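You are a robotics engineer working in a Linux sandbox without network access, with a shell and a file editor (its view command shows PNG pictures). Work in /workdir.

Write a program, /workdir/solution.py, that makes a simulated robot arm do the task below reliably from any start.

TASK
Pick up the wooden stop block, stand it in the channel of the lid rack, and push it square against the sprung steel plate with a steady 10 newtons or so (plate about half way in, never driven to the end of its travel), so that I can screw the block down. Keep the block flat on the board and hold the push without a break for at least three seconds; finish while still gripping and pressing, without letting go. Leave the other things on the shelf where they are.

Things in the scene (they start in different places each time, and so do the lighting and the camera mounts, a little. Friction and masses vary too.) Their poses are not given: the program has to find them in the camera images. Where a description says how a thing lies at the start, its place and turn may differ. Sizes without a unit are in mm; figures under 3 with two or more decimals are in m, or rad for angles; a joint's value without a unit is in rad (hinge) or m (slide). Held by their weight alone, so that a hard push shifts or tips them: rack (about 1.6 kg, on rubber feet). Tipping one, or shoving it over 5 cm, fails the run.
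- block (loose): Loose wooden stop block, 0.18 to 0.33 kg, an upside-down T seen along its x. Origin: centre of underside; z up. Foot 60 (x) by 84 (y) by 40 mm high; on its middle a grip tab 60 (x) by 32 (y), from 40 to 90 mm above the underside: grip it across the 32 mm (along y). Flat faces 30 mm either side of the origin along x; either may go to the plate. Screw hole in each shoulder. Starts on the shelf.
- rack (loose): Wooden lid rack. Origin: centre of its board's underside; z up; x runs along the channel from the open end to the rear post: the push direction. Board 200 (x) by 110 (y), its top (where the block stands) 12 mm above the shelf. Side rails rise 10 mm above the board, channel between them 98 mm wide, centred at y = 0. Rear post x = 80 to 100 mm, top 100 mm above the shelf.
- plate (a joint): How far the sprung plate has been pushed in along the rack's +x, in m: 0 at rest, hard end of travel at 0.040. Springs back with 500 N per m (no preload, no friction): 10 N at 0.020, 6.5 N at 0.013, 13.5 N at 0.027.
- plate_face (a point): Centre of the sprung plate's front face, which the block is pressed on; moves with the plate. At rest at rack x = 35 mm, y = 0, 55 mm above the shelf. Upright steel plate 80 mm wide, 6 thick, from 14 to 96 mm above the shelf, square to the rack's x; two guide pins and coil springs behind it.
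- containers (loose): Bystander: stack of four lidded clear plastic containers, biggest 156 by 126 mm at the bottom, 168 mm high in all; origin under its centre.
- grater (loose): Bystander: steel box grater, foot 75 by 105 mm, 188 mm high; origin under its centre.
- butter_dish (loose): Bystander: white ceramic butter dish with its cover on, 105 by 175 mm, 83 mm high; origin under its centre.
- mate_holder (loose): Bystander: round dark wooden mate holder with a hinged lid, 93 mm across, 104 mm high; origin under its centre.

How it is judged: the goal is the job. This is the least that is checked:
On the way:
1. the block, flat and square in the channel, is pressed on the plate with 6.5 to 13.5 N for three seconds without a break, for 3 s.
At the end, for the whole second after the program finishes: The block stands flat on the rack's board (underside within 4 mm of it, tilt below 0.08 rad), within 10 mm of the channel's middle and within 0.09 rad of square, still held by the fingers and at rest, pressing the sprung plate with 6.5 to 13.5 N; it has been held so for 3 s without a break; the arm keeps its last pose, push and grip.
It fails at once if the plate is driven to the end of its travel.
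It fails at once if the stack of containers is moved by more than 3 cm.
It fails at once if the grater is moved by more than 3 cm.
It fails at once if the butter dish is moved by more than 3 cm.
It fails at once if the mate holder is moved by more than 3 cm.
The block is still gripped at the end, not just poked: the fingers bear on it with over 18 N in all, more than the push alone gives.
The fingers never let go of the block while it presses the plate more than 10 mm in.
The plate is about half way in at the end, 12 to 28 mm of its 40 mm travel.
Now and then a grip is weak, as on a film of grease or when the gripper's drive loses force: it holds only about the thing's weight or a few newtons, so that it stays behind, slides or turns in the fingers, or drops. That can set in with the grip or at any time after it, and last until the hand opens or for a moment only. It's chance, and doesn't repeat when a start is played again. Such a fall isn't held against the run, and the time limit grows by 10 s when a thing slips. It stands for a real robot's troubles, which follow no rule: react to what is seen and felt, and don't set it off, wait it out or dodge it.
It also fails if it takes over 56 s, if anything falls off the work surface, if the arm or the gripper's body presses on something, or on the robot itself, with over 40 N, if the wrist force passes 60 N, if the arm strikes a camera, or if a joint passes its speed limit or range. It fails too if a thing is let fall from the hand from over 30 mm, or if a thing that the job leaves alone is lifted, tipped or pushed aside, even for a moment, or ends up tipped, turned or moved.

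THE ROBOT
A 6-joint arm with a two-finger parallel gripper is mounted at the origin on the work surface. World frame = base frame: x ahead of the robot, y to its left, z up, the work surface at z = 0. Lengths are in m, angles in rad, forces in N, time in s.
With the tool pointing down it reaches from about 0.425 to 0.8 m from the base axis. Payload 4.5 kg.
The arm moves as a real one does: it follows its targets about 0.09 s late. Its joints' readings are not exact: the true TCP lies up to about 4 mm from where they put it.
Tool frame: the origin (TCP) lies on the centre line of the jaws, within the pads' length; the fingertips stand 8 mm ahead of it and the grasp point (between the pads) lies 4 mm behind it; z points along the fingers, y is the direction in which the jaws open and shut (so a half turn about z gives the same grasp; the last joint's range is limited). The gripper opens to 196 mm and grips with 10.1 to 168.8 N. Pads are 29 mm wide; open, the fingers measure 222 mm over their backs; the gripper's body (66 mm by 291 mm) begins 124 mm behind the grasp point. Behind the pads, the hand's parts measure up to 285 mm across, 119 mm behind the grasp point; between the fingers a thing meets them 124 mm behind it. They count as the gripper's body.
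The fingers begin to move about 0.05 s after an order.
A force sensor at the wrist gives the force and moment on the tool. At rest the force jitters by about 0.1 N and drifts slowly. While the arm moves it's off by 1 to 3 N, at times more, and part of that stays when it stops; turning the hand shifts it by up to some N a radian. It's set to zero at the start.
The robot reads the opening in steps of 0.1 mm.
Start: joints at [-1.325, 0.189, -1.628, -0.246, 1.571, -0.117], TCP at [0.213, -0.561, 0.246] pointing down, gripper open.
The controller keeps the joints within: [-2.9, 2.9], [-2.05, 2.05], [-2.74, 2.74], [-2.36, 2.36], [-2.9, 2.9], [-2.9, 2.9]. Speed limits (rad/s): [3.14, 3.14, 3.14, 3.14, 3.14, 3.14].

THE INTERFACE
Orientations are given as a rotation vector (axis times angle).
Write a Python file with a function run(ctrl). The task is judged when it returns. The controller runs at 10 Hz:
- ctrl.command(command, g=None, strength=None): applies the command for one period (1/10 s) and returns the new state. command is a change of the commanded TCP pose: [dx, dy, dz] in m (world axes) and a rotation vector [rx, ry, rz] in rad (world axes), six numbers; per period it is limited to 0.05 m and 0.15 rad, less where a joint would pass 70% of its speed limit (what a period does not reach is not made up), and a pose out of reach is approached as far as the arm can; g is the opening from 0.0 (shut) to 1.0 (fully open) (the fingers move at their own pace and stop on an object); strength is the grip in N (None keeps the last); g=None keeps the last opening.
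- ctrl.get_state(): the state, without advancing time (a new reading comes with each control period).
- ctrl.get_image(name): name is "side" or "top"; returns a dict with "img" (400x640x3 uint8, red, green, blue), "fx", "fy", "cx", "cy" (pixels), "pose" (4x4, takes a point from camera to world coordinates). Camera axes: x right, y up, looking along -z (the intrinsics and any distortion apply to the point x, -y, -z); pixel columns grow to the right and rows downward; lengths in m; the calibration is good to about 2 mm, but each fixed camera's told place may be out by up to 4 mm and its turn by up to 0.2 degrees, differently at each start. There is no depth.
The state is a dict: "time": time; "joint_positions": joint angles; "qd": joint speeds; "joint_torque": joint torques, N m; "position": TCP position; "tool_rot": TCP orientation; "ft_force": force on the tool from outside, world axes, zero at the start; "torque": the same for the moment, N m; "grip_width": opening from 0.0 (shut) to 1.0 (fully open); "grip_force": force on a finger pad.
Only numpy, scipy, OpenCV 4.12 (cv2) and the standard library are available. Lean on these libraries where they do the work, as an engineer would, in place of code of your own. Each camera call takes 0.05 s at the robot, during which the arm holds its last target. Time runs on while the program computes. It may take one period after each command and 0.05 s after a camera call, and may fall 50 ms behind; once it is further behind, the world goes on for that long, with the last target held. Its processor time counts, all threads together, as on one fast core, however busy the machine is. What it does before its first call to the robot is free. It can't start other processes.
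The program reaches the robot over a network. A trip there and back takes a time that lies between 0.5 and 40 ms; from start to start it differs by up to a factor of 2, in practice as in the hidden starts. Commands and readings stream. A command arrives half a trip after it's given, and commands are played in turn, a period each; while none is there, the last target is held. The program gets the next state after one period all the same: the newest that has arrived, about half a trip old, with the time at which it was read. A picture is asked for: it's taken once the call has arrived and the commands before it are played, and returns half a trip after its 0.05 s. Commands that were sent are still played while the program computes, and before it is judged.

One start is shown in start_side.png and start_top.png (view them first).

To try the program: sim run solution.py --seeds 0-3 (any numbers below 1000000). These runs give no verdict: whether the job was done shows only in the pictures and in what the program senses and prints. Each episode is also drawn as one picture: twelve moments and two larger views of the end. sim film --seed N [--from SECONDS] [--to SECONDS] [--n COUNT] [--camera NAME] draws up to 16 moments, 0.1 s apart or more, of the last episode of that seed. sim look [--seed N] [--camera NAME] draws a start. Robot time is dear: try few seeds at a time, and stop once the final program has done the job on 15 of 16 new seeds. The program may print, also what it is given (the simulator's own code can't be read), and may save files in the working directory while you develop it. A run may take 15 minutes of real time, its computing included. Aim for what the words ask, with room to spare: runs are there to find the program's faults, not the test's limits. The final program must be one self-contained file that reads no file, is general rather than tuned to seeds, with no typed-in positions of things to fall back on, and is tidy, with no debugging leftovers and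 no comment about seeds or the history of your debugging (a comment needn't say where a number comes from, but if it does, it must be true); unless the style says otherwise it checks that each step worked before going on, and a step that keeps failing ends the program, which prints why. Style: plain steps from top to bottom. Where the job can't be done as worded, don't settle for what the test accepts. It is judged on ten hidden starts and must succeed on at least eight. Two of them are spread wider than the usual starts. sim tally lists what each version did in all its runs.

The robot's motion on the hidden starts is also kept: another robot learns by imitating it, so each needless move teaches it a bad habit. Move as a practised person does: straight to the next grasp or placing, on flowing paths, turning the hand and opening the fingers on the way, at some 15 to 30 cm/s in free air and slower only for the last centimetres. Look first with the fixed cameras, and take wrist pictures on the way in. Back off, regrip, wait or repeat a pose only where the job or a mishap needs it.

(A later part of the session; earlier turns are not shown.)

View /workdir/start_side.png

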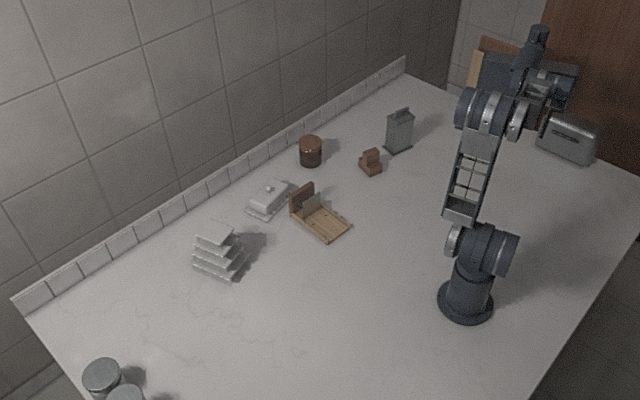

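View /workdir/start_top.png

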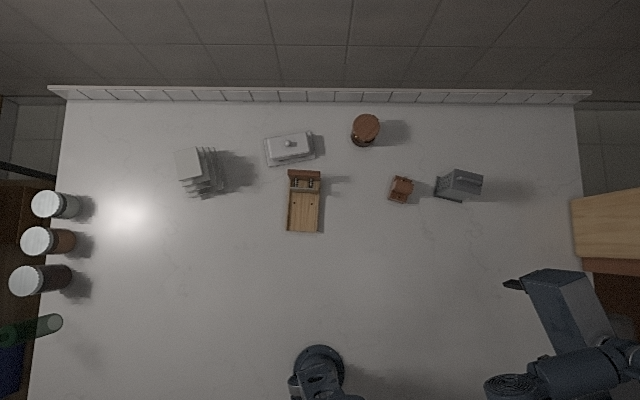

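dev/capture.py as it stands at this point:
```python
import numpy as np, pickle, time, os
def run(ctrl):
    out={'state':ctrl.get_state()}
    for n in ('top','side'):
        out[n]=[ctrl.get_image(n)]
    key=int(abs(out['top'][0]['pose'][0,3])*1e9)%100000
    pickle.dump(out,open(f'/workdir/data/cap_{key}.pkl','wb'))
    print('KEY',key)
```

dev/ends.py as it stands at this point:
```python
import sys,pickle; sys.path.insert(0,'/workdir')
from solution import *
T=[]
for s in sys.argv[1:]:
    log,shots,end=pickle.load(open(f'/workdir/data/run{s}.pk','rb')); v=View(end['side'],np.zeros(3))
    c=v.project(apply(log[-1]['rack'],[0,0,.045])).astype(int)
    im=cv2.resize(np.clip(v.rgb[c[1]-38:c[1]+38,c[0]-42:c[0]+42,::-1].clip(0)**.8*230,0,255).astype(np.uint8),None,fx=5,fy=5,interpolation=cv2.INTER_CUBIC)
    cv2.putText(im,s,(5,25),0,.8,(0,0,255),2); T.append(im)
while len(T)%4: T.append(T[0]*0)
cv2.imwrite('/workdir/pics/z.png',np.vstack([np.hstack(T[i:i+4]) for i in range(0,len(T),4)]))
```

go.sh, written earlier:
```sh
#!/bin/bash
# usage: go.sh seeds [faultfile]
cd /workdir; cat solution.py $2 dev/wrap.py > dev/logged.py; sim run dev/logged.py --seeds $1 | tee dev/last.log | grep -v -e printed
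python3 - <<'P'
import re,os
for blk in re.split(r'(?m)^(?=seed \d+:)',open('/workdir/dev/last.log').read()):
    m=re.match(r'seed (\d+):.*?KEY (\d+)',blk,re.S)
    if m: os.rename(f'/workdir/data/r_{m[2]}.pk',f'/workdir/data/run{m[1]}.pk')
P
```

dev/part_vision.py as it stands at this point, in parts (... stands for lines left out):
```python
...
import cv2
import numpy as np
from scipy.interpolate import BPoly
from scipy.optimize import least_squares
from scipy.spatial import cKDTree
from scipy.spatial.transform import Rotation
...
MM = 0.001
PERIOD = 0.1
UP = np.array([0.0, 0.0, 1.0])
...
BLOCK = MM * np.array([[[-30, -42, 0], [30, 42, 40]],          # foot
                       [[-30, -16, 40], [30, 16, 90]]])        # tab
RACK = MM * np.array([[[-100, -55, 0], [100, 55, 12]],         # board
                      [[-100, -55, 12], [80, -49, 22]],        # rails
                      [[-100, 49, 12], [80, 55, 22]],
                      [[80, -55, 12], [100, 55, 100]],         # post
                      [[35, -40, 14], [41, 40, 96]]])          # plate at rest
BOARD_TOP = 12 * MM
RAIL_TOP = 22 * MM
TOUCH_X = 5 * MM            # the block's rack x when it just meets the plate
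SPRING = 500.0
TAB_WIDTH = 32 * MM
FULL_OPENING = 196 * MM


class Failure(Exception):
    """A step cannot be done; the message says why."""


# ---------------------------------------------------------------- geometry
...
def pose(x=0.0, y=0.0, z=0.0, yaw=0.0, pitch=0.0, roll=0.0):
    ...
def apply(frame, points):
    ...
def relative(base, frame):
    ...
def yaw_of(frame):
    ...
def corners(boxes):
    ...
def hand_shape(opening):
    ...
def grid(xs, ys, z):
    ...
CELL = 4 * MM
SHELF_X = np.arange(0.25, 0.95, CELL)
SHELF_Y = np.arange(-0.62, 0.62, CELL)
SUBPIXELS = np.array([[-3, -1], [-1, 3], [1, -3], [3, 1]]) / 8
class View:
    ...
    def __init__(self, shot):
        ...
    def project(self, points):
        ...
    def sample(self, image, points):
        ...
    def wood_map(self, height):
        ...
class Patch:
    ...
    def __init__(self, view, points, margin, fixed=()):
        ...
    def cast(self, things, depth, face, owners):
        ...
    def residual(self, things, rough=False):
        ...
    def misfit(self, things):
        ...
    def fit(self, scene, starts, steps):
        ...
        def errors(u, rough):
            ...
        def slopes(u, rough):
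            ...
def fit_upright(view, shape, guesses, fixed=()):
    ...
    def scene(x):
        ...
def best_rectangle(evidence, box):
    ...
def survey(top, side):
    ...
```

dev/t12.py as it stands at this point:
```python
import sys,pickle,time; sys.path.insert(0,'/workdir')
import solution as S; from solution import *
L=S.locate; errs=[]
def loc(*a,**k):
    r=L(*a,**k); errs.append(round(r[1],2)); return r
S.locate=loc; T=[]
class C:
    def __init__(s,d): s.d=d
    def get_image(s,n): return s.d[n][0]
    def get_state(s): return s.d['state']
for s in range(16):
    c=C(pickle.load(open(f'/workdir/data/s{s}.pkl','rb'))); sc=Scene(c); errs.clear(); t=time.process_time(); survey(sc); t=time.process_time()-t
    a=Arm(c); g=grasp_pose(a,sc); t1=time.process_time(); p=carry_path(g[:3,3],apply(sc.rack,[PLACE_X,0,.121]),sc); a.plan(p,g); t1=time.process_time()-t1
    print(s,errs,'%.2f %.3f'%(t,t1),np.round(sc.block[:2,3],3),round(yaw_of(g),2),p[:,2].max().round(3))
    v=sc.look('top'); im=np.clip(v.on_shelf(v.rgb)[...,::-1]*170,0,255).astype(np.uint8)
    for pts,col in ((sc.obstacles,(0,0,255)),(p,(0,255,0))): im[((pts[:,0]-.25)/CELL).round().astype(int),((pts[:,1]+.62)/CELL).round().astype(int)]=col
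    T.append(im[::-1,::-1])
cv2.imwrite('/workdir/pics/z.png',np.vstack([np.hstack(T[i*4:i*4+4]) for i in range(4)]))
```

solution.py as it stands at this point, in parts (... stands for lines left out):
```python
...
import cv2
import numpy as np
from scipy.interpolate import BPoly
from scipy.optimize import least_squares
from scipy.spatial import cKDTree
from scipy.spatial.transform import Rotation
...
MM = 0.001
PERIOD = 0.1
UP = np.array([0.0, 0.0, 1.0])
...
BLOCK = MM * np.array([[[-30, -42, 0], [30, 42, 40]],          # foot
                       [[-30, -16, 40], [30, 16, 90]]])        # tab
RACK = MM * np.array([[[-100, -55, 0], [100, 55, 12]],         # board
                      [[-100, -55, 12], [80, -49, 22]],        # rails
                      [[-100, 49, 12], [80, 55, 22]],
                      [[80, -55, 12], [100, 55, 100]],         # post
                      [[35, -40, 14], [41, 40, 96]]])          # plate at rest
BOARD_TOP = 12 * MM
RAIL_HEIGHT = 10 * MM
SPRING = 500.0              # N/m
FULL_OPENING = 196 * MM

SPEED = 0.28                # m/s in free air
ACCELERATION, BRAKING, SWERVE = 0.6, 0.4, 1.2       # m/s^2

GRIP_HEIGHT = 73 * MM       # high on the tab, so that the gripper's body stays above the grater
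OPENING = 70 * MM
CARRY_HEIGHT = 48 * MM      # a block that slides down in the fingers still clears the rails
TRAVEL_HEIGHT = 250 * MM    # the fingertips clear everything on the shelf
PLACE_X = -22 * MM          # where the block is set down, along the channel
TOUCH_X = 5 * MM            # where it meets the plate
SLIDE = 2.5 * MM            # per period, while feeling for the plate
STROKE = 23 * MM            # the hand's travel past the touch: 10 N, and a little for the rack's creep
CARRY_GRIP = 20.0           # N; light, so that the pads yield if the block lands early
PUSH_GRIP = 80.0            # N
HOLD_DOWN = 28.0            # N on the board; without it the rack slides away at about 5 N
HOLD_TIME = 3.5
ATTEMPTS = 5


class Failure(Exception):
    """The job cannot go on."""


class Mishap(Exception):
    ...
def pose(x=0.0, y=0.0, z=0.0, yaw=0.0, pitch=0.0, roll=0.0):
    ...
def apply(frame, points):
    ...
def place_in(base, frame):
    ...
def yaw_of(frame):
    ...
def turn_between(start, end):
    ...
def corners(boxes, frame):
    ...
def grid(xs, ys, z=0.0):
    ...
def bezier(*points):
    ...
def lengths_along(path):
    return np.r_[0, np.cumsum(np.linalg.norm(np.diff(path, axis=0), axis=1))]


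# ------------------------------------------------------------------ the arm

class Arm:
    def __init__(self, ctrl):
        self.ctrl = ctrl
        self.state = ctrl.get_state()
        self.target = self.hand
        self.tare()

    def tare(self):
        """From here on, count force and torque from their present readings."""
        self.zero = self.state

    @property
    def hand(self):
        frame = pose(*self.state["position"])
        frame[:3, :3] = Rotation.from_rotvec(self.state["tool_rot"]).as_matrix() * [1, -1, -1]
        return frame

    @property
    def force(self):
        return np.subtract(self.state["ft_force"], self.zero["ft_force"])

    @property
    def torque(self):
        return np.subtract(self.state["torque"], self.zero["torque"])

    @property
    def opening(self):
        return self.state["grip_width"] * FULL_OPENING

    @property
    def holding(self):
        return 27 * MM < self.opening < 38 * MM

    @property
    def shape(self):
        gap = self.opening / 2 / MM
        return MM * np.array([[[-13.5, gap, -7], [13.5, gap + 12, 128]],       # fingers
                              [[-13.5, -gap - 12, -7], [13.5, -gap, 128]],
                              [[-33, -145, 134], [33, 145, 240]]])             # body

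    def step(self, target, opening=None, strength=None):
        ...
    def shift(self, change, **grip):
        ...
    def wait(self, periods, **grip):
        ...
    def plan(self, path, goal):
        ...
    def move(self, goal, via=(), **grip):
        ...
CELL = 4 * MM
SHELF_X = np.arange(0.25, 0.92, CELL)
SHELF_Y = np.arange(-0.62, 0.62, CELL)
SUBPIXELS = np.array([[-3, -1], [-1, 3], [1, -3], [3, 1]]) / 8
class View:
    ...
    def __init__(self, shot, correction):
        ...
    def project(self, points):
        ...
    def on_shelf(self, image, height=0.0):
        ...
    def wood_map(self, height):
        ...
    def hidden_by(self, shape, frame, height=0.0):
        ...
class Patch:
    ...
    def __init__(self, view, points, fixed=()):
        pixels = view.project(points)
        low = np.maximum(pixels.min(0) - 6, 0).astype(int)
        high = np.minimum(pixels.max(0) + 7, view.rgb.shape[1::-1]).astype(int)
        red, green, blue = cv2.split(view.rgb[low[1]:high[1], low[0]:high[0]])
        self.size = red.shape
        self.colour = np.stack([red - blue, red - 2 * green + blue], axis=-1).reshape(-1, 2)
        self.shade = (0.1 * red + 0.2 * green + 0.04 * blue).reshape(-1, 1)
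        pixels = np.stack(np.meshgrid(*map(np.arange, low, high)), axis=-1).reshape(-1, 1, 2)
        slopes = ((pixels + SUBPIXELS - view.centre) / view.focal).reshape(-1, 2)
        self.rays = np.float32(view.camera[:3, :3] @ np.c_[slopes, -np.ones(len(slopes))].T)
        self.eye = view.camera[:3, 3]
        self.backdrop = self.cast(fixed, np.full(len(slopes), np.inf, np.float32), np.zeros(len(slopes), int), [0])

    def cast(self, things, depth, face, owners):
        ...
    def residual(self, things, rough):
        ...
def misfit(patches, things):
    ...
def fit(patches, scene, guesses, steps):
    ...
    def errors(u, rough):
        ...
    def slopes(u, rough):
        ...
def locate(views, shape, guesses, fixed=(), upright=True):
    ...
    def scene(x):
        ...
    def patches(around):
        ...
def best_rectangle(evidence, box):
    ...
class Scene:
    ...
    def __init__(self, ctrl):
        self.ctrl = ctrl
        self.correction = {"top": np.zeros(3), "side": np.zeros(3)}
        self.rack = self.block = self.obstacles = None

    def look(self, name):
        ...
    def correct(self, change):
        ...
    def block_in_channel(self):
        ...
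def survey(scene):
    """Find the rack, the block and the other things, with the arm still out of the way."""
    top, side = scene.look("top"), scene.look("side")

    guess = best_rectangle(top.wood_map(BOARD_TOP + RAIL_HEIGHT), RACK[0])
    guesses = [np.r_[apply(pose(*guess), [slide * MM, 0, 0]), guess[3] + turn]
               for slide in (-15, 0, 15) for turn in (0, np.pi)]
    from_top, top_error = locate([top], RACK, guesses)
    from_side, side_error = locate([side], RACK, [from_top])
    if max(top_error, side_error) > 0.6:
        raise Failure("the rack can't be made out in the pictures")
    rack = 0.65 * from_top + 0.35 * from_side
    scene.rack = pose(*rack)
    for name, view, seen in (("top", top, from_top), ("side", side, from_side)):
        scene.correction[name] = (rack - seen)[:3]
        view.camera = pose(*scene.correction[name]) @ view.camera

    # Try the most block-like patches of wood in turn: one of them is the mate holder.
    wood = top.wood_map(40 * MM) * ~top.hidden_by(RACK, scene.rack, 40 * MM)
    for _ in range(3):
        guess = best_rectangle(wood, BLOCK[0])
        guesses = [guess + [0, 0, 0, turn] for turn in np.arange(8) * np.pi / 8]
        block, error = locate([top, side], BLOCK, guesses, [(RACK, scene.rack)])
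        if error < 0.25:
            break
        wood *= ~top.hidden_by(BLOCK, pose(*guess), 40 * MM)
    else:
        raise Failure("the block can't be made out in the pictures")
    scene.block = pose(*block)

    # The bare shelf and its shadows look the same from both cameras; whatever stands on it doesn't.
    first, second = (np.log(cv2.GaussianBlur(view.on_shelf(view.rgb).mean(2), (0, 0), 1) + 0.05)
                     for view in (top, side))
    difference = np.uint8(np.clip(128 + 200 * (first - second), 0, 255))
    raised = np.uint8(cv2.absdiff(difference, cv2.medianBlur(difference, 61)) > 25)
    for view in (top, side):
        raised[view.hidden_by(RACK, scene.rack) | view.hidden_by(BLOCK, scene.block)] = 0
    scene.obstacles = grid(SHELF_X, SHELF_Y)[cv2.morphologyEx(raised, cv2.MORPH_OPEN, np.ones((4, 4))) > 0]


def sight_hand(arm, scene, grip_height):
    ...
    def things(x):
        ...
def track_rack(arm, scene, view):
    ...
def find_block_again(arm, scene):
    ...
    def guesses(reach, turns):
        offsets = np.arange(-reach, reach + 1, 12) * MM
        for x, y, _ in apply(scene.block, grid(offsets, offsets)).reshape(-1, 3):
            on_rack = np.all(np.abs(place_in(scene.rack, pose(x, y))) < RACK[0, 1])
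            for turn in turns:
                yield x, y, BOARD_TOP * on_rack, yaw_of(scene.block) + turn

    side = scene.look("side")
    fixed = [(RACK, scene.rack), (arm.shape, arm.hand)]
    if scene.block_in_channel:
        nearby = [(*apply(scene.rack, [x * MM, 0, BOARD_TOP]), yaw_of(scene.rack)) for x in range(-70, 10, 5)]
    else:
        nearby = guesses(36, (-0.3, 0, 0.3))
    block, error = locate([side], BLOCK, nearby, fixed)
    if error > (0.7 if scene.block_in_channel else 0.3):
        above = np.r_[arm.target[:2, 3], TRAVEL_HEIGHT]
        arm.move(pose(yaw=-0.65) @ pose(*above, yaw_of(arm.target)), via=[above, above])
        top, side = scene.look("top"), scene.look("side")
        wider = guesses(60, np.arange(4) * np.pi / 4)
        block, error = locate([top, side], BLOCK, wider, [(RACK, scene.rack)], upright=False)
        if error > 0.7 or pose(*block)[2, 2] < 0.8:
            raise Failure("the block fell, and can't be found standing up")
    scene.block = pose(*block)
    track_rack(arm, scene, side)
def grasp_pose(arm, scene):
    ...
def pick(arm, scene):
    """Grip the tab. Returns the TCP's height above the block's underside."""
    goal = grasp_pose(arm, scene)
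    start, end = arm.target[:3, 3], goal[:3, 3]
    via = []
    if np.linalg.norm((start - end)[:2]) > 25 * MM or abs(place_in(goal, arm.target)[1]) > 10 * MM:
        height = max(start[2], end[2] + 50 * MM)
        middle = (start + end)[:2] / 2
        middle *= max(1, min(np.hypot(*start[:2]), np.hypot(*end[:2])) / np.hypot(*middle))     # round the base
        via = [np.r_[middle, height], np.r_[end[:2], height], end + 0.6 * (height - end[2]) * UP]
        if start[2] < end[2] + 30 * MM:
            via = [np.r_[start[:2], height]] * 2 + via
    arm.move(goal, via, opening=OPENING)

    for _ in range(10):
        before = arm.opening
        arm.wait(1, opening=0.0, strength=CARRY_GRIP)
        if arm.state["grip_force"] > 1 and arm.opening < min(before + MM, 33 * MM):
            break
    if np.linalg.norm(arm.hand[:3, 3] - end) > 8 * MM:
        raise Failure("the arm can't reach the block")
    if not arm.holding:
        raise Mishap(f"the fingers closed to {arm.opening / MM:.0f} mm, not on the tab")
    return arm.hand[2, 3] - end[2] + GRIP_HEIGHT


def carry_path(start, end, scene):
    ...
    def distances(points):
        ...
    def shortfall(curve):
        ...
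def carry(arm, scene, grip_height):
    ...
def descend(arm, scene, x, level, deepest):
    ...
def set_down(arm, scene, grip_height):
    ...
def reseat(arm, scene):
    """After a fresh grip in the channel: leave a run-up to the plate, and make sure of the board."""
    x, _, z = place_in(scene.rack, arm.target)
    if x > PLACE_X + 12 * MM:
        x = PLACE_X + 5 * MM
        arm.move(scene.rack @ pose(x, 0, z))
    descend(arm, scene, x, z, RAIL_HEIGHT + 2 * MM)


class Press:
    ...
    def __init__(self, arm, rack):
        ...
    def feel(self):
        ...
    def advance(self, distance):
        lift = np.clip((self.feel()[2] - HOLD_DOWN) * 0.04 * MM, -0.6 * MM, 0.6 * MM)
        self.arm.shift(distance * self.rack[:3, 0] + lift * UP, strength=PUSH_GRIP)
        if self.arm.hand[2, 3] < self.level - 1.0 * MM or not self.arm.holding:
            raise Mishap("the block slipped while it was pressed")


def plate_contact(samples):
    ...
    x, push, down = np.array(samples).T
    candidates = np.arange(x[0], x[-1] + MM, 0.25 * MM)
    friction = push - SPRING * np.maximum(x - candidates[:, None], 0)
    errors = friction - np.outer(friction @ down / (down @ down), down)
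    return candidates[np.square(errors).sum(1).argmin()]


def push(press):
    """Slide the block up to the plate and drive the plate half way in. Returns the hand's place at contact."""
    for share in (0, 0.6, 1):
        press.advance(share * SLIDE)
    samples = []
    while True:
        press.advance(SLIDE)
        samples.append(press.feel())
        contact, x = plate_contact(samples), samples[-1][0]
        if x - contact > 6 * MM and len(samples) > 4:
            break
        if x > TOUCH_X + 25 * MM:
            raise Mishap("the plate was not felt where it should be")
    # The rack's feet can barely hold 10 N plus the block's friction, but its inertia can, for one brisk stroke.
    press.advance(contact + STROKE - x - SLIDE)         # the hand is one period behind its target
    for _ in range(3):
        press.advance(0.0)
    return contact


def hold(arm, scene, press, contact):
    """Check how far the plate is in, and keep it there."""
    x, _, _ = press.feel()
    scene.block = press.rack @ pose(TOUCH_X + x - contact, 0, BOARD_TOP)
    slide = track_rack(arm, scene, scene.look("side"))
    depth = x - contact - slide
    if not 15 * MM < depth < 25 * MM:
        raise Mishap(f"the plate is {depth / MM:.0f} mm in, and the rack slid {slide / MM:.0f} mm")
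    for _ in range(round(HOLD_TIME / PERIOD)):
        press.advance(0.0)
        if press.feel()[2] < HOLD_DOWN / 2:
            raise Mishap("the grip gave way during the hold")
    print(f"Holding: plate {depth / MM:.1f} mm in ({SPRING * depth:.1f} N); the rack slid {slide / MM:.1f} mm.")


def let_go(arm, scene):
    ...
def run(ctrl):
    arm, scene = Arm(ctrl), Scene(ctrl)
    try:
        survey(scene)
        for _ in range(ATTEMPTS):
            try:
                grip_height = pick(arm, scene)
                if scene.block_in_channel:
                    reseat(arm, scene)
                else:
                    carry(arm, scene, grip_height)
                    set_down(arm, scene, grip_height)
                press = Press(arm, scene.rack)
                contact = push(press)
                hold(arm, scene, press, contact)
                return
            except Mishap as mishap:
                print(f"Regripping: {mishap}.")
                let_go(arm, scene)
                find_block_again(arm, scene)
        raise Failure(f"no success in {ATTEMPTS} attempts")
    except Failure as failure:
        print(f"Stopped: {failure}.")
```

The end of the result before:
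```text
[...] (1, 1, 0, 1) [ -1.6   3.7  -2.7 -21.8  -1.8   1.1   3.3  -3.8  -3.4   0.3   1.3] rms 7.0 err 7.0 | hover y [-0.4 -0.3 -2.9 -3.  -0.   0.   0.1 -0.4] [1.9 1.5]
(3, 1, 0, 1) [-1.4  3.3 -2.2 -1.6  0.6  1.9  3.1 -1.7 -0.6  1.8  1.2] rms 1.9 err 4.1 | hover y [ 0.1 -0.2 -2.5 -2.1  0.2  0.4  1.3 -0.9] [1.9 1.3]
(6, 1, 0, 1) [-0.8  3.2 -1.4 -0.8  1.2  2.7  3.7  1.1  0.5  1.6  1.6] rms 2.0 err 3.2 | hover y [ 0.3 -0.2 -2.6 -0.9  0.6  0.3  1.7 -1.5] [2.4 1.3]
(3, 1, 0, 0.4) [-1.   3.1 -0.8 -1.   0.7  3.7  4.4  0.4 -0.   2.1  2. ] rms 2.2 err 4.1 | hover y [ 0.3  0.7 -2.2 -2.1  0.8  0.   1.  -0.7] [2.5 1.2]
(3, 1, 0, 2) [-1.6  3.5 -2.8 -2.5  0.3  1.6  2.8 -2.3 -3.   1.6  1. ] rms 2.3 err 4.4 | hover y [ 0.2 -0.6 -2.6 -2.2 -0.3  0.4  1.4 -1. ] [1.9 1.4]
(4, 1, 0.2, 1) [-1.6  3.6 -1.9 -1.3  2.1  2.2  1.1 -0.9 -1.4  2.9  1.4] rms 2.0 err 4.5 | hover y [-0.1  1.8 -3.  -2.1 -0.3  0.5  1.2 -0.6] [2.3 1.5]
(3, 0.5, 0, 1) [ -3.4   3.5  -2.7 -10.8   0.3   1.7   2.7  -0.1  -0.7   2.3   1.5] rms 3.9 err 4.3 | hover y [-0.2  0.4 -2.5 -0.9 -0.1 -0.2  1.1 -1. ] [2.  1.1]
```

```bash
cd /workdir; python3 - <<'E'
s=open('solution.py').read()
def rep(a,b):
    global s
    assert s.count(a)==1,a
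    s=s.replace(a,b)
rep('''        self.size = red.shape
        self.colour = np.stack([red - blue, red - 2 * green + blue], axis=-1).reshape(-1, 2)
        self.shade = (0.1 * red + 0.2 * green + 0.04 * blue).reshape(-1, 1)
''','''        grey = 0.3 * red + 0.6 * green + 0.1 * blue
        light = cv2.GaussianBlur(grey, (0, 0), 1.5) + 0.15
        warmth, redness = red - blue, red - 2 * green + blue        # wood from shelf, block from board
        self.size = grey.shape
        self.colour = np.stack([warmth / light, 4 * redness / light], axis=-1).reshape(-1, 2)
        self.shade = 0.35 * grey.reshape(-1, 1)
''')
rep('''            raise Mishap("the block slipped while it was pressed")
''','''            raise Mishap("the block slipped while it was pressed")
        if self.arm.opening > TAB_WIDTH + 0.8 * MM:
            raise Mishap("the block is crooked between the pads")
''')
rep("BOARD_TOP = 12 * MM\n","TAB_WIDTH = 32 * MM\nBOARD_TOP = 12 * MM\n")
rep("return 27 * MM < self.opening < 38 * MM","return abs(self.opening - TAB_WIDTH) < 6 * MM")
rep("min(before + MM, 33 * MM):","TAB_WIDTH + MM or before - arm.opening < 0.2 * MM):")
rep('> 1 and arm.opening < TAB','> 1 and (arm.opening < TAB')
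rep('''        if x - contact > 6 * MM and len(samples) > 4:
            break
        if x > TOUCH_X + 25 * MM:
            raise Mishap("the plate was not felt where it should be")
''','''        if x - contact > 6 * MM and len(samples) > 4 or x > TOUCH_X + 20 * MM:
            break
    if not samples[1][0] < contact < TOUCH_X + 12 * MM:
        raise Mishap("the plate was not felt where it should be")
''')
rep("ATTEMPTS = 5","ATTEMPTS = 7")
open('solution.py','w').write(s)
E
sim run dev/capture.py --seeds 100-123 > dev/cap.log; python3 - <<'E'
import re,os
t=open('/workdir/dev/cap.log').read()
for s,k in re.findall(r'seed (\d+):.*?KEY (\d+)',t,re.S): os.rename(f'/workdir/data/cap_{k}.pkl',f'/workdir/data/s{s}.pkl')
E
cat > dev/t12.py <<'E'
import sys,pickle,time; sys.path.insert(0,'/workdir')
import solution as S; from solution import *
np.set_printoptions(precision=2,suppress=True,linewidth=200)
L=S.locate; R=[]
def loc(*a,**k):
    r=L(*a,**k); R.append(r); return r
S.locate=loc; T=[]; St=[]
class C:
    def __init__(s,d): s.d=d
    def get_image(s,n): return s.d[n][0]
    def get_state(s): return s.d['state']
for s in [*range(16),*range(100,124)]:
    c=C(pickle.load(open(f'/workdir/data/s{s}.pkl','rb'))); sc=Scene(c); R.clear(); t=time.process_time(); survey(sc); t=time.process_time()-t
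    a=Arm(c); g=grasp_pose(a,sc); t1=time.process_time(); p=carry_path(g[:3,3],apply(sc.rack,[PLACE_X,0,.121]),sc); a.plan(p,g); t1=time.process_time()-t1
    v=sc.look('top'); w=sc.look('side'); wood=v.wood_map(.04)*~v.hidden_by(RACK,sc.rack,.04)*~v.hidden_by(BLOCK,sc.block,.04); gs=best_rectangle(wood,BLOCK[0])
    me=L([v,w],BLOCK,[gs+[0,0,0,k*np.pi/8] for k in range(8)],[(RACK,sc.rack)])[1]
    bd=L([v],BLOCK,[R[-1][0]],[(RACK,sc.rack)])[0]-L([w],BLOCK,[R[-1][0]],[(RACK,sc.rack)])[0]
    St.append([(R[0][0]-R[1][0])[3]*57,*bd[:2]*1e3,bd[3]*57])
    print(s,np.array([r[1] for r in R]),'mate %.2f'%me,np.array(St[-1]),'%.2f %.3f'%(t,t1),sc.block[:2,3],sc.rack[:2,3],round(yaw_of(sc.rack),2),p[:,2].max().round(3),np.hypot(*p.T[:2]).min().round(3))
    im=np.clip(v.on_shelf(v.rgb)[...,::-1]*170,0,255).astype(np.uint8)
    for pts,col in ((sc.obstacles,(0,0,255)),(p,(0,255,0))): im[((pts[:,0]-.25)/CELL).round().astype(int),((pts[:,1]+.62)/CELL).round().astype(int)]=col
    if s>=100:T.append(im[::-1,::-1])
print(np.mean(St,0),np.std(St,0))
cv2.imwrite('/workdir/pics/z.png',np.vstack([np.hstack(T[i*4:i*4+4]) for i in range(6)]))
E
OPENBLAS_NUM_THREADS=1 python3 dev/t12.py
```

View /workdir/pics/z.png

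```text
0 [0.05 0.05 0.04] mate 0.24 [-0.15  3.27 -0.06 -1.39] 0.37 0.041 [0.52 0.12] [ 0.54 -0.24] -0.48 0.121 0.523
1 [0.07 0.09 0.05] mate 0.23 [-2.07 -3.96  5.09 -1.87] 0.34 0.046 [ 0.64 -0.12] [0.53 0.23] 0.45 0.121 0.552
2 [0.09 0.06 0.07] mate 0.27 [ 0.26  3.97 -0.35  0.76] 0.34 0.041 [0.46 0.28] [ 0.59 -0.16] -0.39 0.121 0.518
3 [0.1  0.08 0.07] mate 0.21 [-0.89  1.08  2.44  0.86] 0.35 0.042 [ 0.54 -0.23] [0.53 0.26] 0.09 0.121 0.51
4 [0.06 0.13 0.05] mate 0.17 [ 0.26  2.91  0.77 -1.73] 0.37 0.033 [0.47 0.16] [ 0.56 -0.24] -0.41 0.121 0.487
5 [0.15 0.08 0.09] mate 0.32 [-0.52 -1.13  4.56  0.9 ] 0.38 0.045 [ 0.6  -0.26] [0.47 0.09] -0.2 0.121 0.427
6 [0.09 0.29 0.04] mate 0.26 [ 1.43  1.75  1.32 -0.9 ] 0.36 0.036 [0.53 0.16] [ 0.52 -0.18] -0.11 0.121 0.498
7 [0.1  0.06 0.06] mate 0.30 [-0.34  0.53  2.71 -1.03] 0.39 0.036 [ 0.54 -0.13] [0.43 0.17] -0.26 0.121 0.41
8 [0.1  0.13 0.06] mate 0.29 [-0.61  0.49  1.18 -1.68] 0.30 0.041 [0.49 0.07] [ 0.41 -0.16] 0.3 0.121 0.382
9 [0.11 0.11 0.06] mate 0.27 [-1.29 -5.91 -2.43 -1.15] 0.38 0.044 [ 0.46 -0.22] [0.54 0.29] 0.29 0.121 0.481
10 [0.07 0.08 0.04] mate 0.16 [ 1.08  4.2  -1.27 -0.6 ] 0.39 0.036 [0.47 0.22] [ 0.51 -0.28] -0.33 0.121 0.475
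11 [0.07 0.07 0.06] mate 0.21 [-0.2   5.41 -0.64 -0.44] 0.39 0.042 [0.48 0.16] [ 0.59 -0.19] -0.46 0.121 0.508
12 [0.13 0.09 0.05] mate 0.25 [-1.23 -0.15  1.95  0.29] 0.45 0.040 [ 0.54 -0.05] [0.42 0.21] -0.32 0.121 0.404
13 [0.1  0.43 0.06] mate 0.27 [-0.84  5.26  0.37  2.98] 0.43 0.044 [ 0.57 -0.08] [0.5  0.11] -0.23 0.121 0.457
14 [0.16 0.13 0.06] mate 0.28 [-1.66 -0.38  3.23 -1.61] 0.38 0.040 [ 0.66 -0.12] [0.6  0.28] 0.36 0.121 0.61
15 [0.1  0.08 0.05] mate 0.24 [-0.51  3.73  1.28 -0.88] 0.42 0.048 [0.47 0.18] [ 0.48 -0.17] -0.44 0.121 0.465
100 [0.16 0.08 0.06] mate 0.29 [ 0.32  3.31  1.44 -2.8 ] 0.39 0.037 [0.59 0.08] [ 0.59 -0.28] -0.45 0.121 0.588
101 [0.09 0.1  0.05] mate 0.26 [-0.16  1.45  3.55  0.02] 0.44 0.045 [ 0.51 -0.17] [0.58 0.18] 0.1 0.121 0.524
102 [0.08 0.09 0.05] mate 0.20 [0.33 4.61 2.57 0.19] 0.37 0.044 [0.54 0.18] [ 0.61 -0.21] -0.19 0.121 0.561
103 [0.08 0.09 0.06] mate 0.22 [-0.96  0.48  2.59  2.06] 0.39 0.044 [ 0.39 -0.16] [0.5  0.12] 0.37 0.121 0.422
104 [0.07 0.05 0.04] mate 0.19 [ 0.78  0.71  2.03 -1.07] 0.38 0.050 [0.6  0.26] [ 0.5 -0.1] -0.35 0.121 0.488
105 [0.06 0.16 0.04] mate 0.21 [-0.28  2.23  2.09  0.73] 0.38 0.037 [0.48 0.18] [ 0.54 -0.09] 0.01 0.121 0.489
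106 [0.11 0.08 0.06] mate 0.33 [-1.13 -1.12  3.57 -0.95] 0.40 0.044 [ 0.54 -0.1 ] [0.52 0.25] -0.03 0.121 0.503
107 [0.1  0.1  0.04] mate 0.25 [ 0.4   1.17  1.19 -1.62] 0.37 0.045 [0.54 0.03] [ 0.45 -0.28] 0.25 0.121 0.454
108 [0.09 0.09 0.08] mate 0.30 [-0.    2.18  2.06  1.64] 0.41 0.043 [0.58 0.09] [ 0.47 -0.22] -0.14 0.121 0.48
109 [0.09 0.08 0.05] mate 0.27 [-1.06  2.23  1.14  2.58] 0.41 0.046 [ 0.45 -0.14] [0.48 0.14] -0.16 0.121 0.43
110 [0.1  0.09 0.05] mate 0.25 [-0.42 -0.87  9.72 -0.63] 0.46 0.052 [ 0.49 -0.28] [0.46 0.18] 0.01 0.121 0.432
111 [0.1  0.11 0.03] mate 0.27 [-0.1   2.47 -0.79 -2.42] 0.39 0.043 [0.54 0.22] [ 0.56 -0.28] 0.18 0.121 0.502
112 [0.05 0.06 0.05] mate 0.22 [ 0.29  0.86 -2.94 -0.62] 0.41 0.040 [0.5  0.21] [ 0.47 -0.25] -0.47 0.121 0.471
113 [0.11 0.13 0.05] mate 0.21 [-1.11  3.31 -0.76 -1.98] 0.34 0.042 [0.58 0.14] [ 0.52 -0.24] 0.13 0.121 0.501
114 [0.1  0.15 0.05] mate 0.27 [-0.8   2.91  1.8   4.18] 0.41 0.043 [ 0.61 -0.09] [0.58 0.15] 0.21 0.121 0.572
115 [0.16 0.09 0.05] mate 0.23 [-0.63 -1.56  5.12  0.55] 0.39 0.044 [ 0.64 -0.22] [0.4  0.17] 0.33 0.121 0.403
116 [0.12 0.32 0.05] mate 0.20 [ 0.39  4.49 -2.96  1.8 ] 0.45 0.037 [0.57 0.25] [ 0.6  -0.07] 0.46 0.121 0.538
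117 [0.08 0.08 0.06] mate 0.23 [ 0.14  3.43  4.01 -0.61] 0.44 0.044 [0.59 0.13] [ 0.51 -0.14] -0.13 0.121 0.491
118 [0.11 0.08 0.03] mate 0.20 [-0.85  2.75  0.4  -3.23] 0.42 0.045 [ 0.6  -0.17] [0.51 0.2 ] -0.28 0.121 0.479
119 [0.06 0.14 0.04] mate 0.29 [ 0.42  2.62  1.91 -0.99] 0.39 0.048 [0.46 0.06] [ 0.59 -0.25] -0.35 0.121 0.463
120 [0.07 0.11 0.03] mate 0.23 [-0.85  1.33 -0.32  0.38] 0.37 0.040 [0.5  0.08] [ 0.6  -0.26] 0.18 0.121 0.508
121 [0.09 0.11 0.05] mate 0.22 [ 0.67  3.31  2.34 -1.84] 0.36 0.043 [0.49 0.2 ] [ 0.61 -0.26] 0.1 0.121 0.511
122 [0.1  0.09 0.06] mate 0.26 [ 0.23  1.57  0.4  -1.89] 0.44 0.051 [0.64 0.17] [ 0.52 -0.24] -0.28 0.121 0.525
123 [0.12 0.12 0.04] mate 0.23 [-1.12  3.79 -1.5   1.45] 0.45 0.041 [ 0.64 -0.13] [0.59 0.26] -0.32 0.121 0.556
[-0.32  1.72  1.47 -0.31] [0.75 2.34 2.39 1.62]
```

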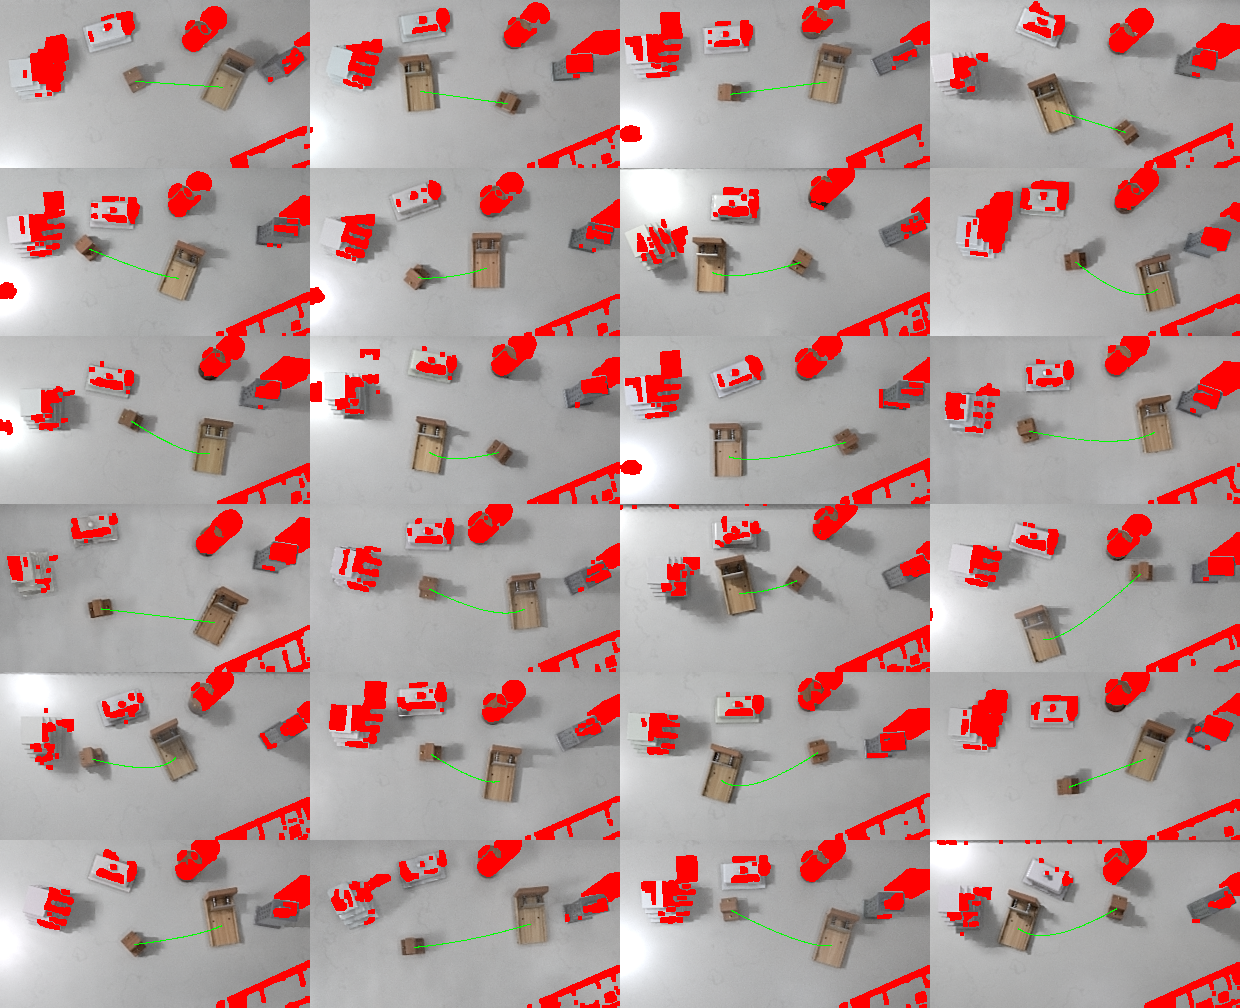

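```bash
cd /workdir; cat > dev/t15.py <<'E'
import sys,pickle; sys.path.insert(0,'/workdir')
import solution as S; from solution import *
np.set_printoptions(precision=1,suppress=True,linewidth=220)
class C:
    def __init__(s,d): s.d=d
    def get_image(s,n): return s.d[n][0]
def holes(v,T):
    xs=np.arange(-25,25,.25); ys=np.arange(-45,45,.25)
    g=cv2.remap(v.rgb.mean(2),v.project(apply(T,grid(xs*MM,ys*MM,.012))).astype(np.float32),None,cv2.INTER_CUBIC)
    g=cv2.GaussianBlur(g,(0,0),16)-cv2.GaussianBlur(g,(0,0),6); k=240
    sc=np.minimum(g[:,k:],g[:,:-k])[60:140,20:100]; i,j=np.unravel_index(sc.argmax(),sc.shape)
    return xs[i+60],ys[j+20]+30
D=[]
for s in [*range(16),*range(100,124)]:
    sc=Scene(C(pickle.load(open(f'/workdir/data/s{s}.pkl','rb')))); survey(sc); D.append((sc,sc.look('side'),sc.look('top')))
init=Patch.__init__
def mk(w,p):
    def f(s,view,points,fixed=()):
        init(s,view,points,fixed); c=s.colour*[1,w/4]
        l=(cv2.GaussianBlur((s.shade/.35).reshape(s.size),(0,0),1.5)+.15).reshape(-1,1); s.colour=np.float32(c*l**(1-p))
    Patch.__init__=f
for w,p,blk in ((4,1,0),(4,1,1),(1,0,0),(4,0,1),(1,1,1),(4,.5,1)):
    mk(w,p); o=[]
    for sc,v,t in D:
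        g=[np.r_[sc.rack[:3,3],yaw_of(sc.rack)]]; fx=[(BLOCK,sc.block)]*blk
        r,e=locate([v],RACK,g,fx); rt,_=locate([t],RACK,g,fx); o.append([*holes(v,pose(*r)),(r-rt)[3]*57,e*100])
    o=np.array(o); print(w,p,blk,o.mean(0),o.std(0),o.min(0),o.max(0))
    if (w,p,blk)==(4,1,0): print(o[:,1])
E
OPENBLAS_NUM_THREADS=1 python3 dev/t15.py
```

```text
4 1 0 [-1.5 -1.9  0.3 11.5] [1.1 1.4 0.7 7.4] [-4.5 -5.2 -1.4  4.8] [ 1.   1.2  2.1 43.5]
[-0.5 -3.2 -0.5 -2.5  0.5 -2.5 -2.5 -0.5 -3.  -5.2  1.2 -1.2 -3.2 -2.  -3.2 -2.   0.  -1.5 -4.  -3.5 -0.5 -3.2 -2.8  0.  -1.5 -1.8 -1.8 -3.8 -1.5 -2.2 -1.8 -3.8 -0.5 -1.2  0.2 -2.8 -3.5 -2.2 -2.8  0. ]
4 1 1 [-1.4 -1.9  0.3 10.6] [1.  1.4 0.7 5.3] [-4.  -5.2 -1.4  4.8] [ 1.   1.2  2.1 33. ]
1 0 0 [-0.1 -2.   0.1  6. ] [0.9 1.3 0.5 4.2] [-2.8 -6.5 -1.2  2.5] [ 2.2  0.2  1.1 25.1]
4 0 1 [-0.6 -1.9  0.1 11.3] [0.8 1.2 0.5 4.3] [-3.  -5.5 -1.3  5.5] [ 1.2  0.5  1.1 27. ]
1 1 1 [-0.8 -2.   0.4  5.8] [1.  1.4 0.7 3.4] [-4.2 -5.5 -1.   2.9] [ 1.2  0.5  1.7 20.3]
4 0.5 1 [-0.9 -2.   0.2 10.6] [0.9 1.3 0.6 4.5] [-3.5 -5.5 -1.4  4.9] [ 1.   1.   1.5 29. ]
```

```bash
cd /workdir; python3 - <<'E'
s=open('solution.py').read()
def rep(a,b):
    global s
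    assert s.count(a)==1,a
    s=s.replace(a,b)
rep('''    from_top, top_error = locate([top], RACK, guesses)
    from_side, side_error = locate([side], RACK, [from_top])
    if max(top_error, side_error) > 0.6:
''','''    from_top, error = locate([top], RACK, guesses)
    from_side, _ = locate([side], RACK, [from_top])
    if error > 0.6 or np.linalg.norm((from_top - from_side)[:2]) > 40 * MM:
''')
a=s.index("    # Try the most block-like"); b=s.index("    scene.block = pose(*block)\n\n    # The bare")
s=s[:a]+'''    # The mate holder is wooden too, so unless the likeliest patch of wood matches well, try the next.
    wood = top.wood_map(40 * MM) * ~top.hidden_by(RACK, scene.rack, 40 * MM)
    matches = []
    for _ in range(2):
        guess = best_rectangle(wood, BLOCK[0])
        guesses = [guess + [0, 0, 0, turn] for turn in np.arange(8) * np.pi / 8]
        matches.append(locate([top, side], BLOCK, guesses, [(RACK, scene.rack)]))
        block, error = min(matches, key=lambda match: match[1])
        if error < 0.12:
            break
        wood *= ~top.hidden_by(BLOCK, pose(*guess), 40 * MM)
    if error > 0.45:
        raise Failure("the block can't be made out in the pictures")
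'''+s[b:]
rep("self.rack = self.block = self.obstacles = None\n","self.rack = self.block = self.obstacles = None\n        self.creep = 0.0        # how far the rack slid under the last push\n")
rep("def push(press):","def push(scene, press):")
rep("= push(press)","= push(scene, press)")
rep('''    press.advance(contact + STROKE - x - SLIDE) ''','''    stroke = STROKE + np.clip(scene.creep - 3 * MM, 0, 5 * MM)
    press.advance(contact + stroke - x - SLIDE) ''')
rep('''    slide = track_rack(arm, scene, scene.look("side"))
    depth = x - contact - slide
''','''    scene.creep = track_rack(arm, scene, scene.look("side"))
    depth = x - contact - scene.creep
''')
s=s.replace("{slide / MM","{scene.creep / MM")
open('solution.py','w').write(s)
E
dev/go.sh 3,7,103 dev/f_drop.py | grep -v -e 'locate 1 5' -e drawn; dev/go.sh 115,116 dev/f_back.py | grep -v -e 'locate' -e drawn
```

```text
seed 3: ran (18.16 s, 1.02 s of it while the program computed)
  peaks (forces smoothed over 0.04 s; joint_speed as a share of its limit): {'wrist_N': 17.02, 'joint_speed': 0.23}
      locate 2 2 [ 0.538 -0.23   0.     0.148  0.     0.   ] err 0.07
      DROP at 0.06826398201852632
    Regripping: the block slipped out of the fingers.
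      locate 1 2 [0.5   0.248 0.012 0.058 0.    0.   ] err 0.18
      fit [ 0.  -2.3 -5.3]
    Regripping: the block is crooked between the pads.
      locate 1 2 [0.497 0.256 0.012 0.13  0.    0.   ] err 0.23
      fit [-0.1 -1.5 -5.5]
    Regripping: the block is crooked between the pads.
      locate 1 2 [0.497 0.257 0.012 0.131 0.    0.   ] err 0.24
      fit [ 0.  -1.4 -3.8]
    Regripping: the block is crooked between the pads.
      locate 1 2 [0.497 0.256 0.012 0.115 0.    0.   ] err 0.26
      fit [-0.  -1.3 -1.5]
    Regripping: the block is crooked between the pads.
      locate 1 2 [0.497 0.257 0.012 0.124 0.    0.   ] err 0.24
      fit [ 0.1 -1.2 -3.3]
    Regripping: the block is crooked between the pads.
      locate 1 2 [0.497 0.257 0.012 0.115 0.    0.   ] err 0.24
      fit [-0.1 -1.5 -7.2]
    Regripping: the block is crooked between the pads.
      locate 1 2 [0.498 0.256 0.012 0.096 0.    0.   ] err 0.24
      fit [ 0.1 -1.5 -7.5]
    Stopped: no success in 7 attempts.
      KEY 51133
seed 7: ran (24.67 s, 2.02 s of it while the program computed)
  peaks (forces smoothed over 0.04 s; joint_speed as a share of its limit): {'wrist_N': 41.05, 'joint_speed': 0.31}
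      locate 2 2 [ 0.54  -0.131  0.    -1.182  0.     0.   ] err 0.06
      DROP at 0.049292668799485934
    Regripping: the block slipped out of the fingers.
      locate 1 2 [ 0.409  0.176  0.012 -0.373  0.     0.   ] err 0.35
      locate 2 2 [ 0.406  0.177  0.02  -0.389 -0.017 -0.103] err 0.35
      fit [ 1.  -0.9 -5.3]
    Regripping: the block is crooked between the pads.
      locate 1 2 [ 0.411  0.174  0.012 -0.257  0.     0.   ] err 0.36
      fit [-0.2 -0.7 -4.2]
    Regripping: the block is crooked between the pads.
      locate 1 2 [ 0.41   0.175  0.012 -0.233  0.     0.   ] err 0.38
      fit [ 0.1 -0.8 -5.6]
      fit [-0.4 -2.9 -6.4]
    Holding: plate 22.3 mm in (11.1 N); the rack slid -0.4 mm.
      KEY 12854
seed 103: ran (14.35 s, 0.42 s of it while the program computed)
  peaks (forces smoothed over 0.04 s; joint_speed as a share of its limit): {'wrist_N': 36.56, 'joint_speed': 0.31}
      locate 2 2 [ 0.39  -0.165  0.    -0.912  0.     0.   ] err 0.06
      DROP at 0.0017335771805456202
      fit [-1.4  6.9  3.5  0.   0. ]
    Regripping: the block slipped while it was set down.
      locate 1 2 [0.482 0.115 0.012 0.372 0.    0.   ] err 0.20
      fit [ 0.3 -0.3 -4. ]
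      fit [ 4.  -1.4 -6.9]
    Holding: plate 18.4 mm in (9.2 N); the rack slid 4.0 mm.
      KEY 10517
3 run
seed 115: ran (14.22 s, 0.39 s of it while the program computed)
  peaks (forces smoothed over 0.04 s; joint_speed as a share of its limit): {'wrist_N': 36.35, 'joint_speed': 0.25}
      fit [ 0.5 -4.5 -1.   0.   0. ]
      fit [ 5.6 -2.1  3.1]
    Holding: plate 16.7 mm in (8.3 N); the rack slid 5.6 mm.
      TRUE depth by backing off 17.6 y -0.5
      KEY 67698
seed 116: ran (15.11 s, 0.42 s of it while the program computed)
  peaks (forces smoothed over 0.04 s; joint_speed as a share of its limit): {'wrist_N': 33.74, 'joint_speed': 0.24}
      fit [0.3 3.4 1.7 0.  0. ]
      fit [ 1.7  0.6 -6.8]
    Holding: plate 20.5 mm in (10.3 N); the rack slid 1.7 mm.
      TRUE depth by backing off 19.4 y -3.3
      KEY 6323
2 run
```

```bash
cd /workdir; python3 - <<'E'
s=open('solution.py').read()
def rep(a,b):
    global s
    assert s.count(a)==1,a
    s=s.replace(a,b)
rep('''    @property
    def shape(self):''','''    @property
    def crooked(self):
        return self.opening > TAB_WIDTH + 0.8 * MM

    @property
    def shape(self):''')
rep("if self.arm.opening > TAB_WIDTH + 0.8 * MM:","if self.arm.crooked:")
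rep('''    x, _, z = place_in(scene.rack, arm.target)
    if x > PLACE_X''','''    x, _, z = place_in(scene.rack, arm.target)
    if arm.crooked:
        # It leans on a rail. Draw it away from the side it was seen on; if that didn't do, the other way.
        scene.nudge = -scene.nudge or -np.copysign(10 * MM, place_in(scene.rack, scene.block)[1])
        arm.move(scene.rack @ pose(x, scene.nudge, z + 2 * MM))
        raise Mishap("the block was not standing flat in the channel")
    if x > PLACE_X''')
rep("under the last push\n","under the last push\n        self.nudge = 0.0        # how the block was last drawn off a rail\n")
open('solution.py','w').write(s)
E
dev/go.sh 3,7,0,10 dev/f_drop.py | grep -v -e 'locate 1 5' -e drawn; python3 dev/ends.py 3 7 0 10
```

View /workdir/pics/z.png

```text
seed 3: ran (16.87 s, 0.69 s of it while the program computed)
  peaks (forces smoothed over 0.04 s; joint_speed as a share of its limit): {'wrist_N': 39.27, 'joint_speed': 0.23}
      locate 2 2 [ 0.538 -0.23   0.     0.148  0.     0.   ] err 0.07
      DROP at 0.06829653951490225
    Regripping: the block slipped out of the fingers.
      locate 1 2 [0.501 0.246 0.012 0.064 0.    0.   ] err 0.17
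      fit [ 0.  -1.9 -8. ]
    Regripping: the block was not standing flat in the channel.
      locate 1 2 [0.496 0.267 0.012 0.122 0.    0.   ] err 0.28
      fit [-0.1 -1.5 -8.2]
      fit [ 0.7 -1.8 -8.6]
    Holding: plate 21.3 mm in (10.7 N); the rack slid 0.7 mm.
      KEY 51133
seed 7: ran (21.57 s, 1.9 s of it while the program computed)
  peaks (forces smoothed over 0.04 s; joint_speed as a share of its limit): {'wrist_N': 40.25, 'joint_speed': 0.31}
      locate 2 2 [ 0.54  -0.131  0.    -1.182  0.     0.   ] err 0.06
      DROP at 0.049284340857049996
    Regripping: the block slipped out of the fingers.
      locate 1 2 [ 0.408  0.177  0.012 -0.354  0.     0.   ] err 0.35
      locate 2 2 [ 0.406  0.177  0.02  -0.382 -0.022 -0.094] err 0.34
      fit [ 1.2 -0.5 -6.9]
    Regripping: the block was not standing flat in the channel.
      locate 1 2 [ 0.406  0.186  0.012 -0.279  0.     0.   ] err 0.35
      fit [-0.4 -0.3  8.4]
      fit [-0.2 -3.1 -5.7]
    Holding: plate 22.2 mm in (11.1 N); the rack slid -0.2 mm.
      KEY 12854
seed 0: ran (20.1 s, 0.37 s of it while the program computed)
  peaks (forces smoothed over 0.04 s; joint_speed as a share of its limit): {'wrist_N': 40.7, 'joint_speed': 0.55}
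      locate 2 2 [ 0.524  0.125  0.    -1.604  0.     0.   ] err 0.04
      DROP at 0.042573841721677864
    Regripping: the block slipped out of the fingers.
      locate 1 2 [ 0.523 -0.219  0.012 -0.547  0.     0.   ] err 0.30
      fit [ 0.3 -0.7 -8.7]
    Regripping: the block was not standing flat in the channel.
      locate 1 2 [ 0.512 -0.227  0.012 -0.436  0.     0.   ] err 0.31
      fit [-0.4 -0.7  0.7]
    Regripping: the block slipped while it was set down.
      locate 1 2 [ 0.516 -0.219  0.012 -0.491  0.     0.   ] err 0.48
      fit [-0.2 -0.5  4. ]
      fit [ 0.2 -0.4  2.6]
    Holding: plate 22.0 mm in (11.0 N); the rack slid 0.2 mm.
      KEY 14496
seed 10: ran (17.92 s, 0.38 s of it while the program computed)
  peaks (forces smoothed over 0.04 s; joint_speed as a share of its limit): {'wrist_N': 36.39, 'joint_speed': 0.58}
      locate 2 2 [0.465 0.225 0.    1.254 0.    0.   ] err 0.04
      DROP at 0.04223324370825321
    Regripping: the block slipped out of the fingers.
      locate 1 2 [ 0.491 -0.273  0.012 -0.386  0.     0.   ] err 0.20
      fit [-1.7  1.3 -3.1]
    Regripping: the block was not standing flat in the channel.
      locate 1 2 [ 0.484 -0.274  0.012 -0.244  0.     0.   ] err 0.19
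      fit [-0.5  1.3  2.1]
      fit [ 4.1  0.  -8.4]
    Holding: plate 18.3 mm in (9.2 N); the rack slid 4.1 mm.
      KEY 5694
4 run
```

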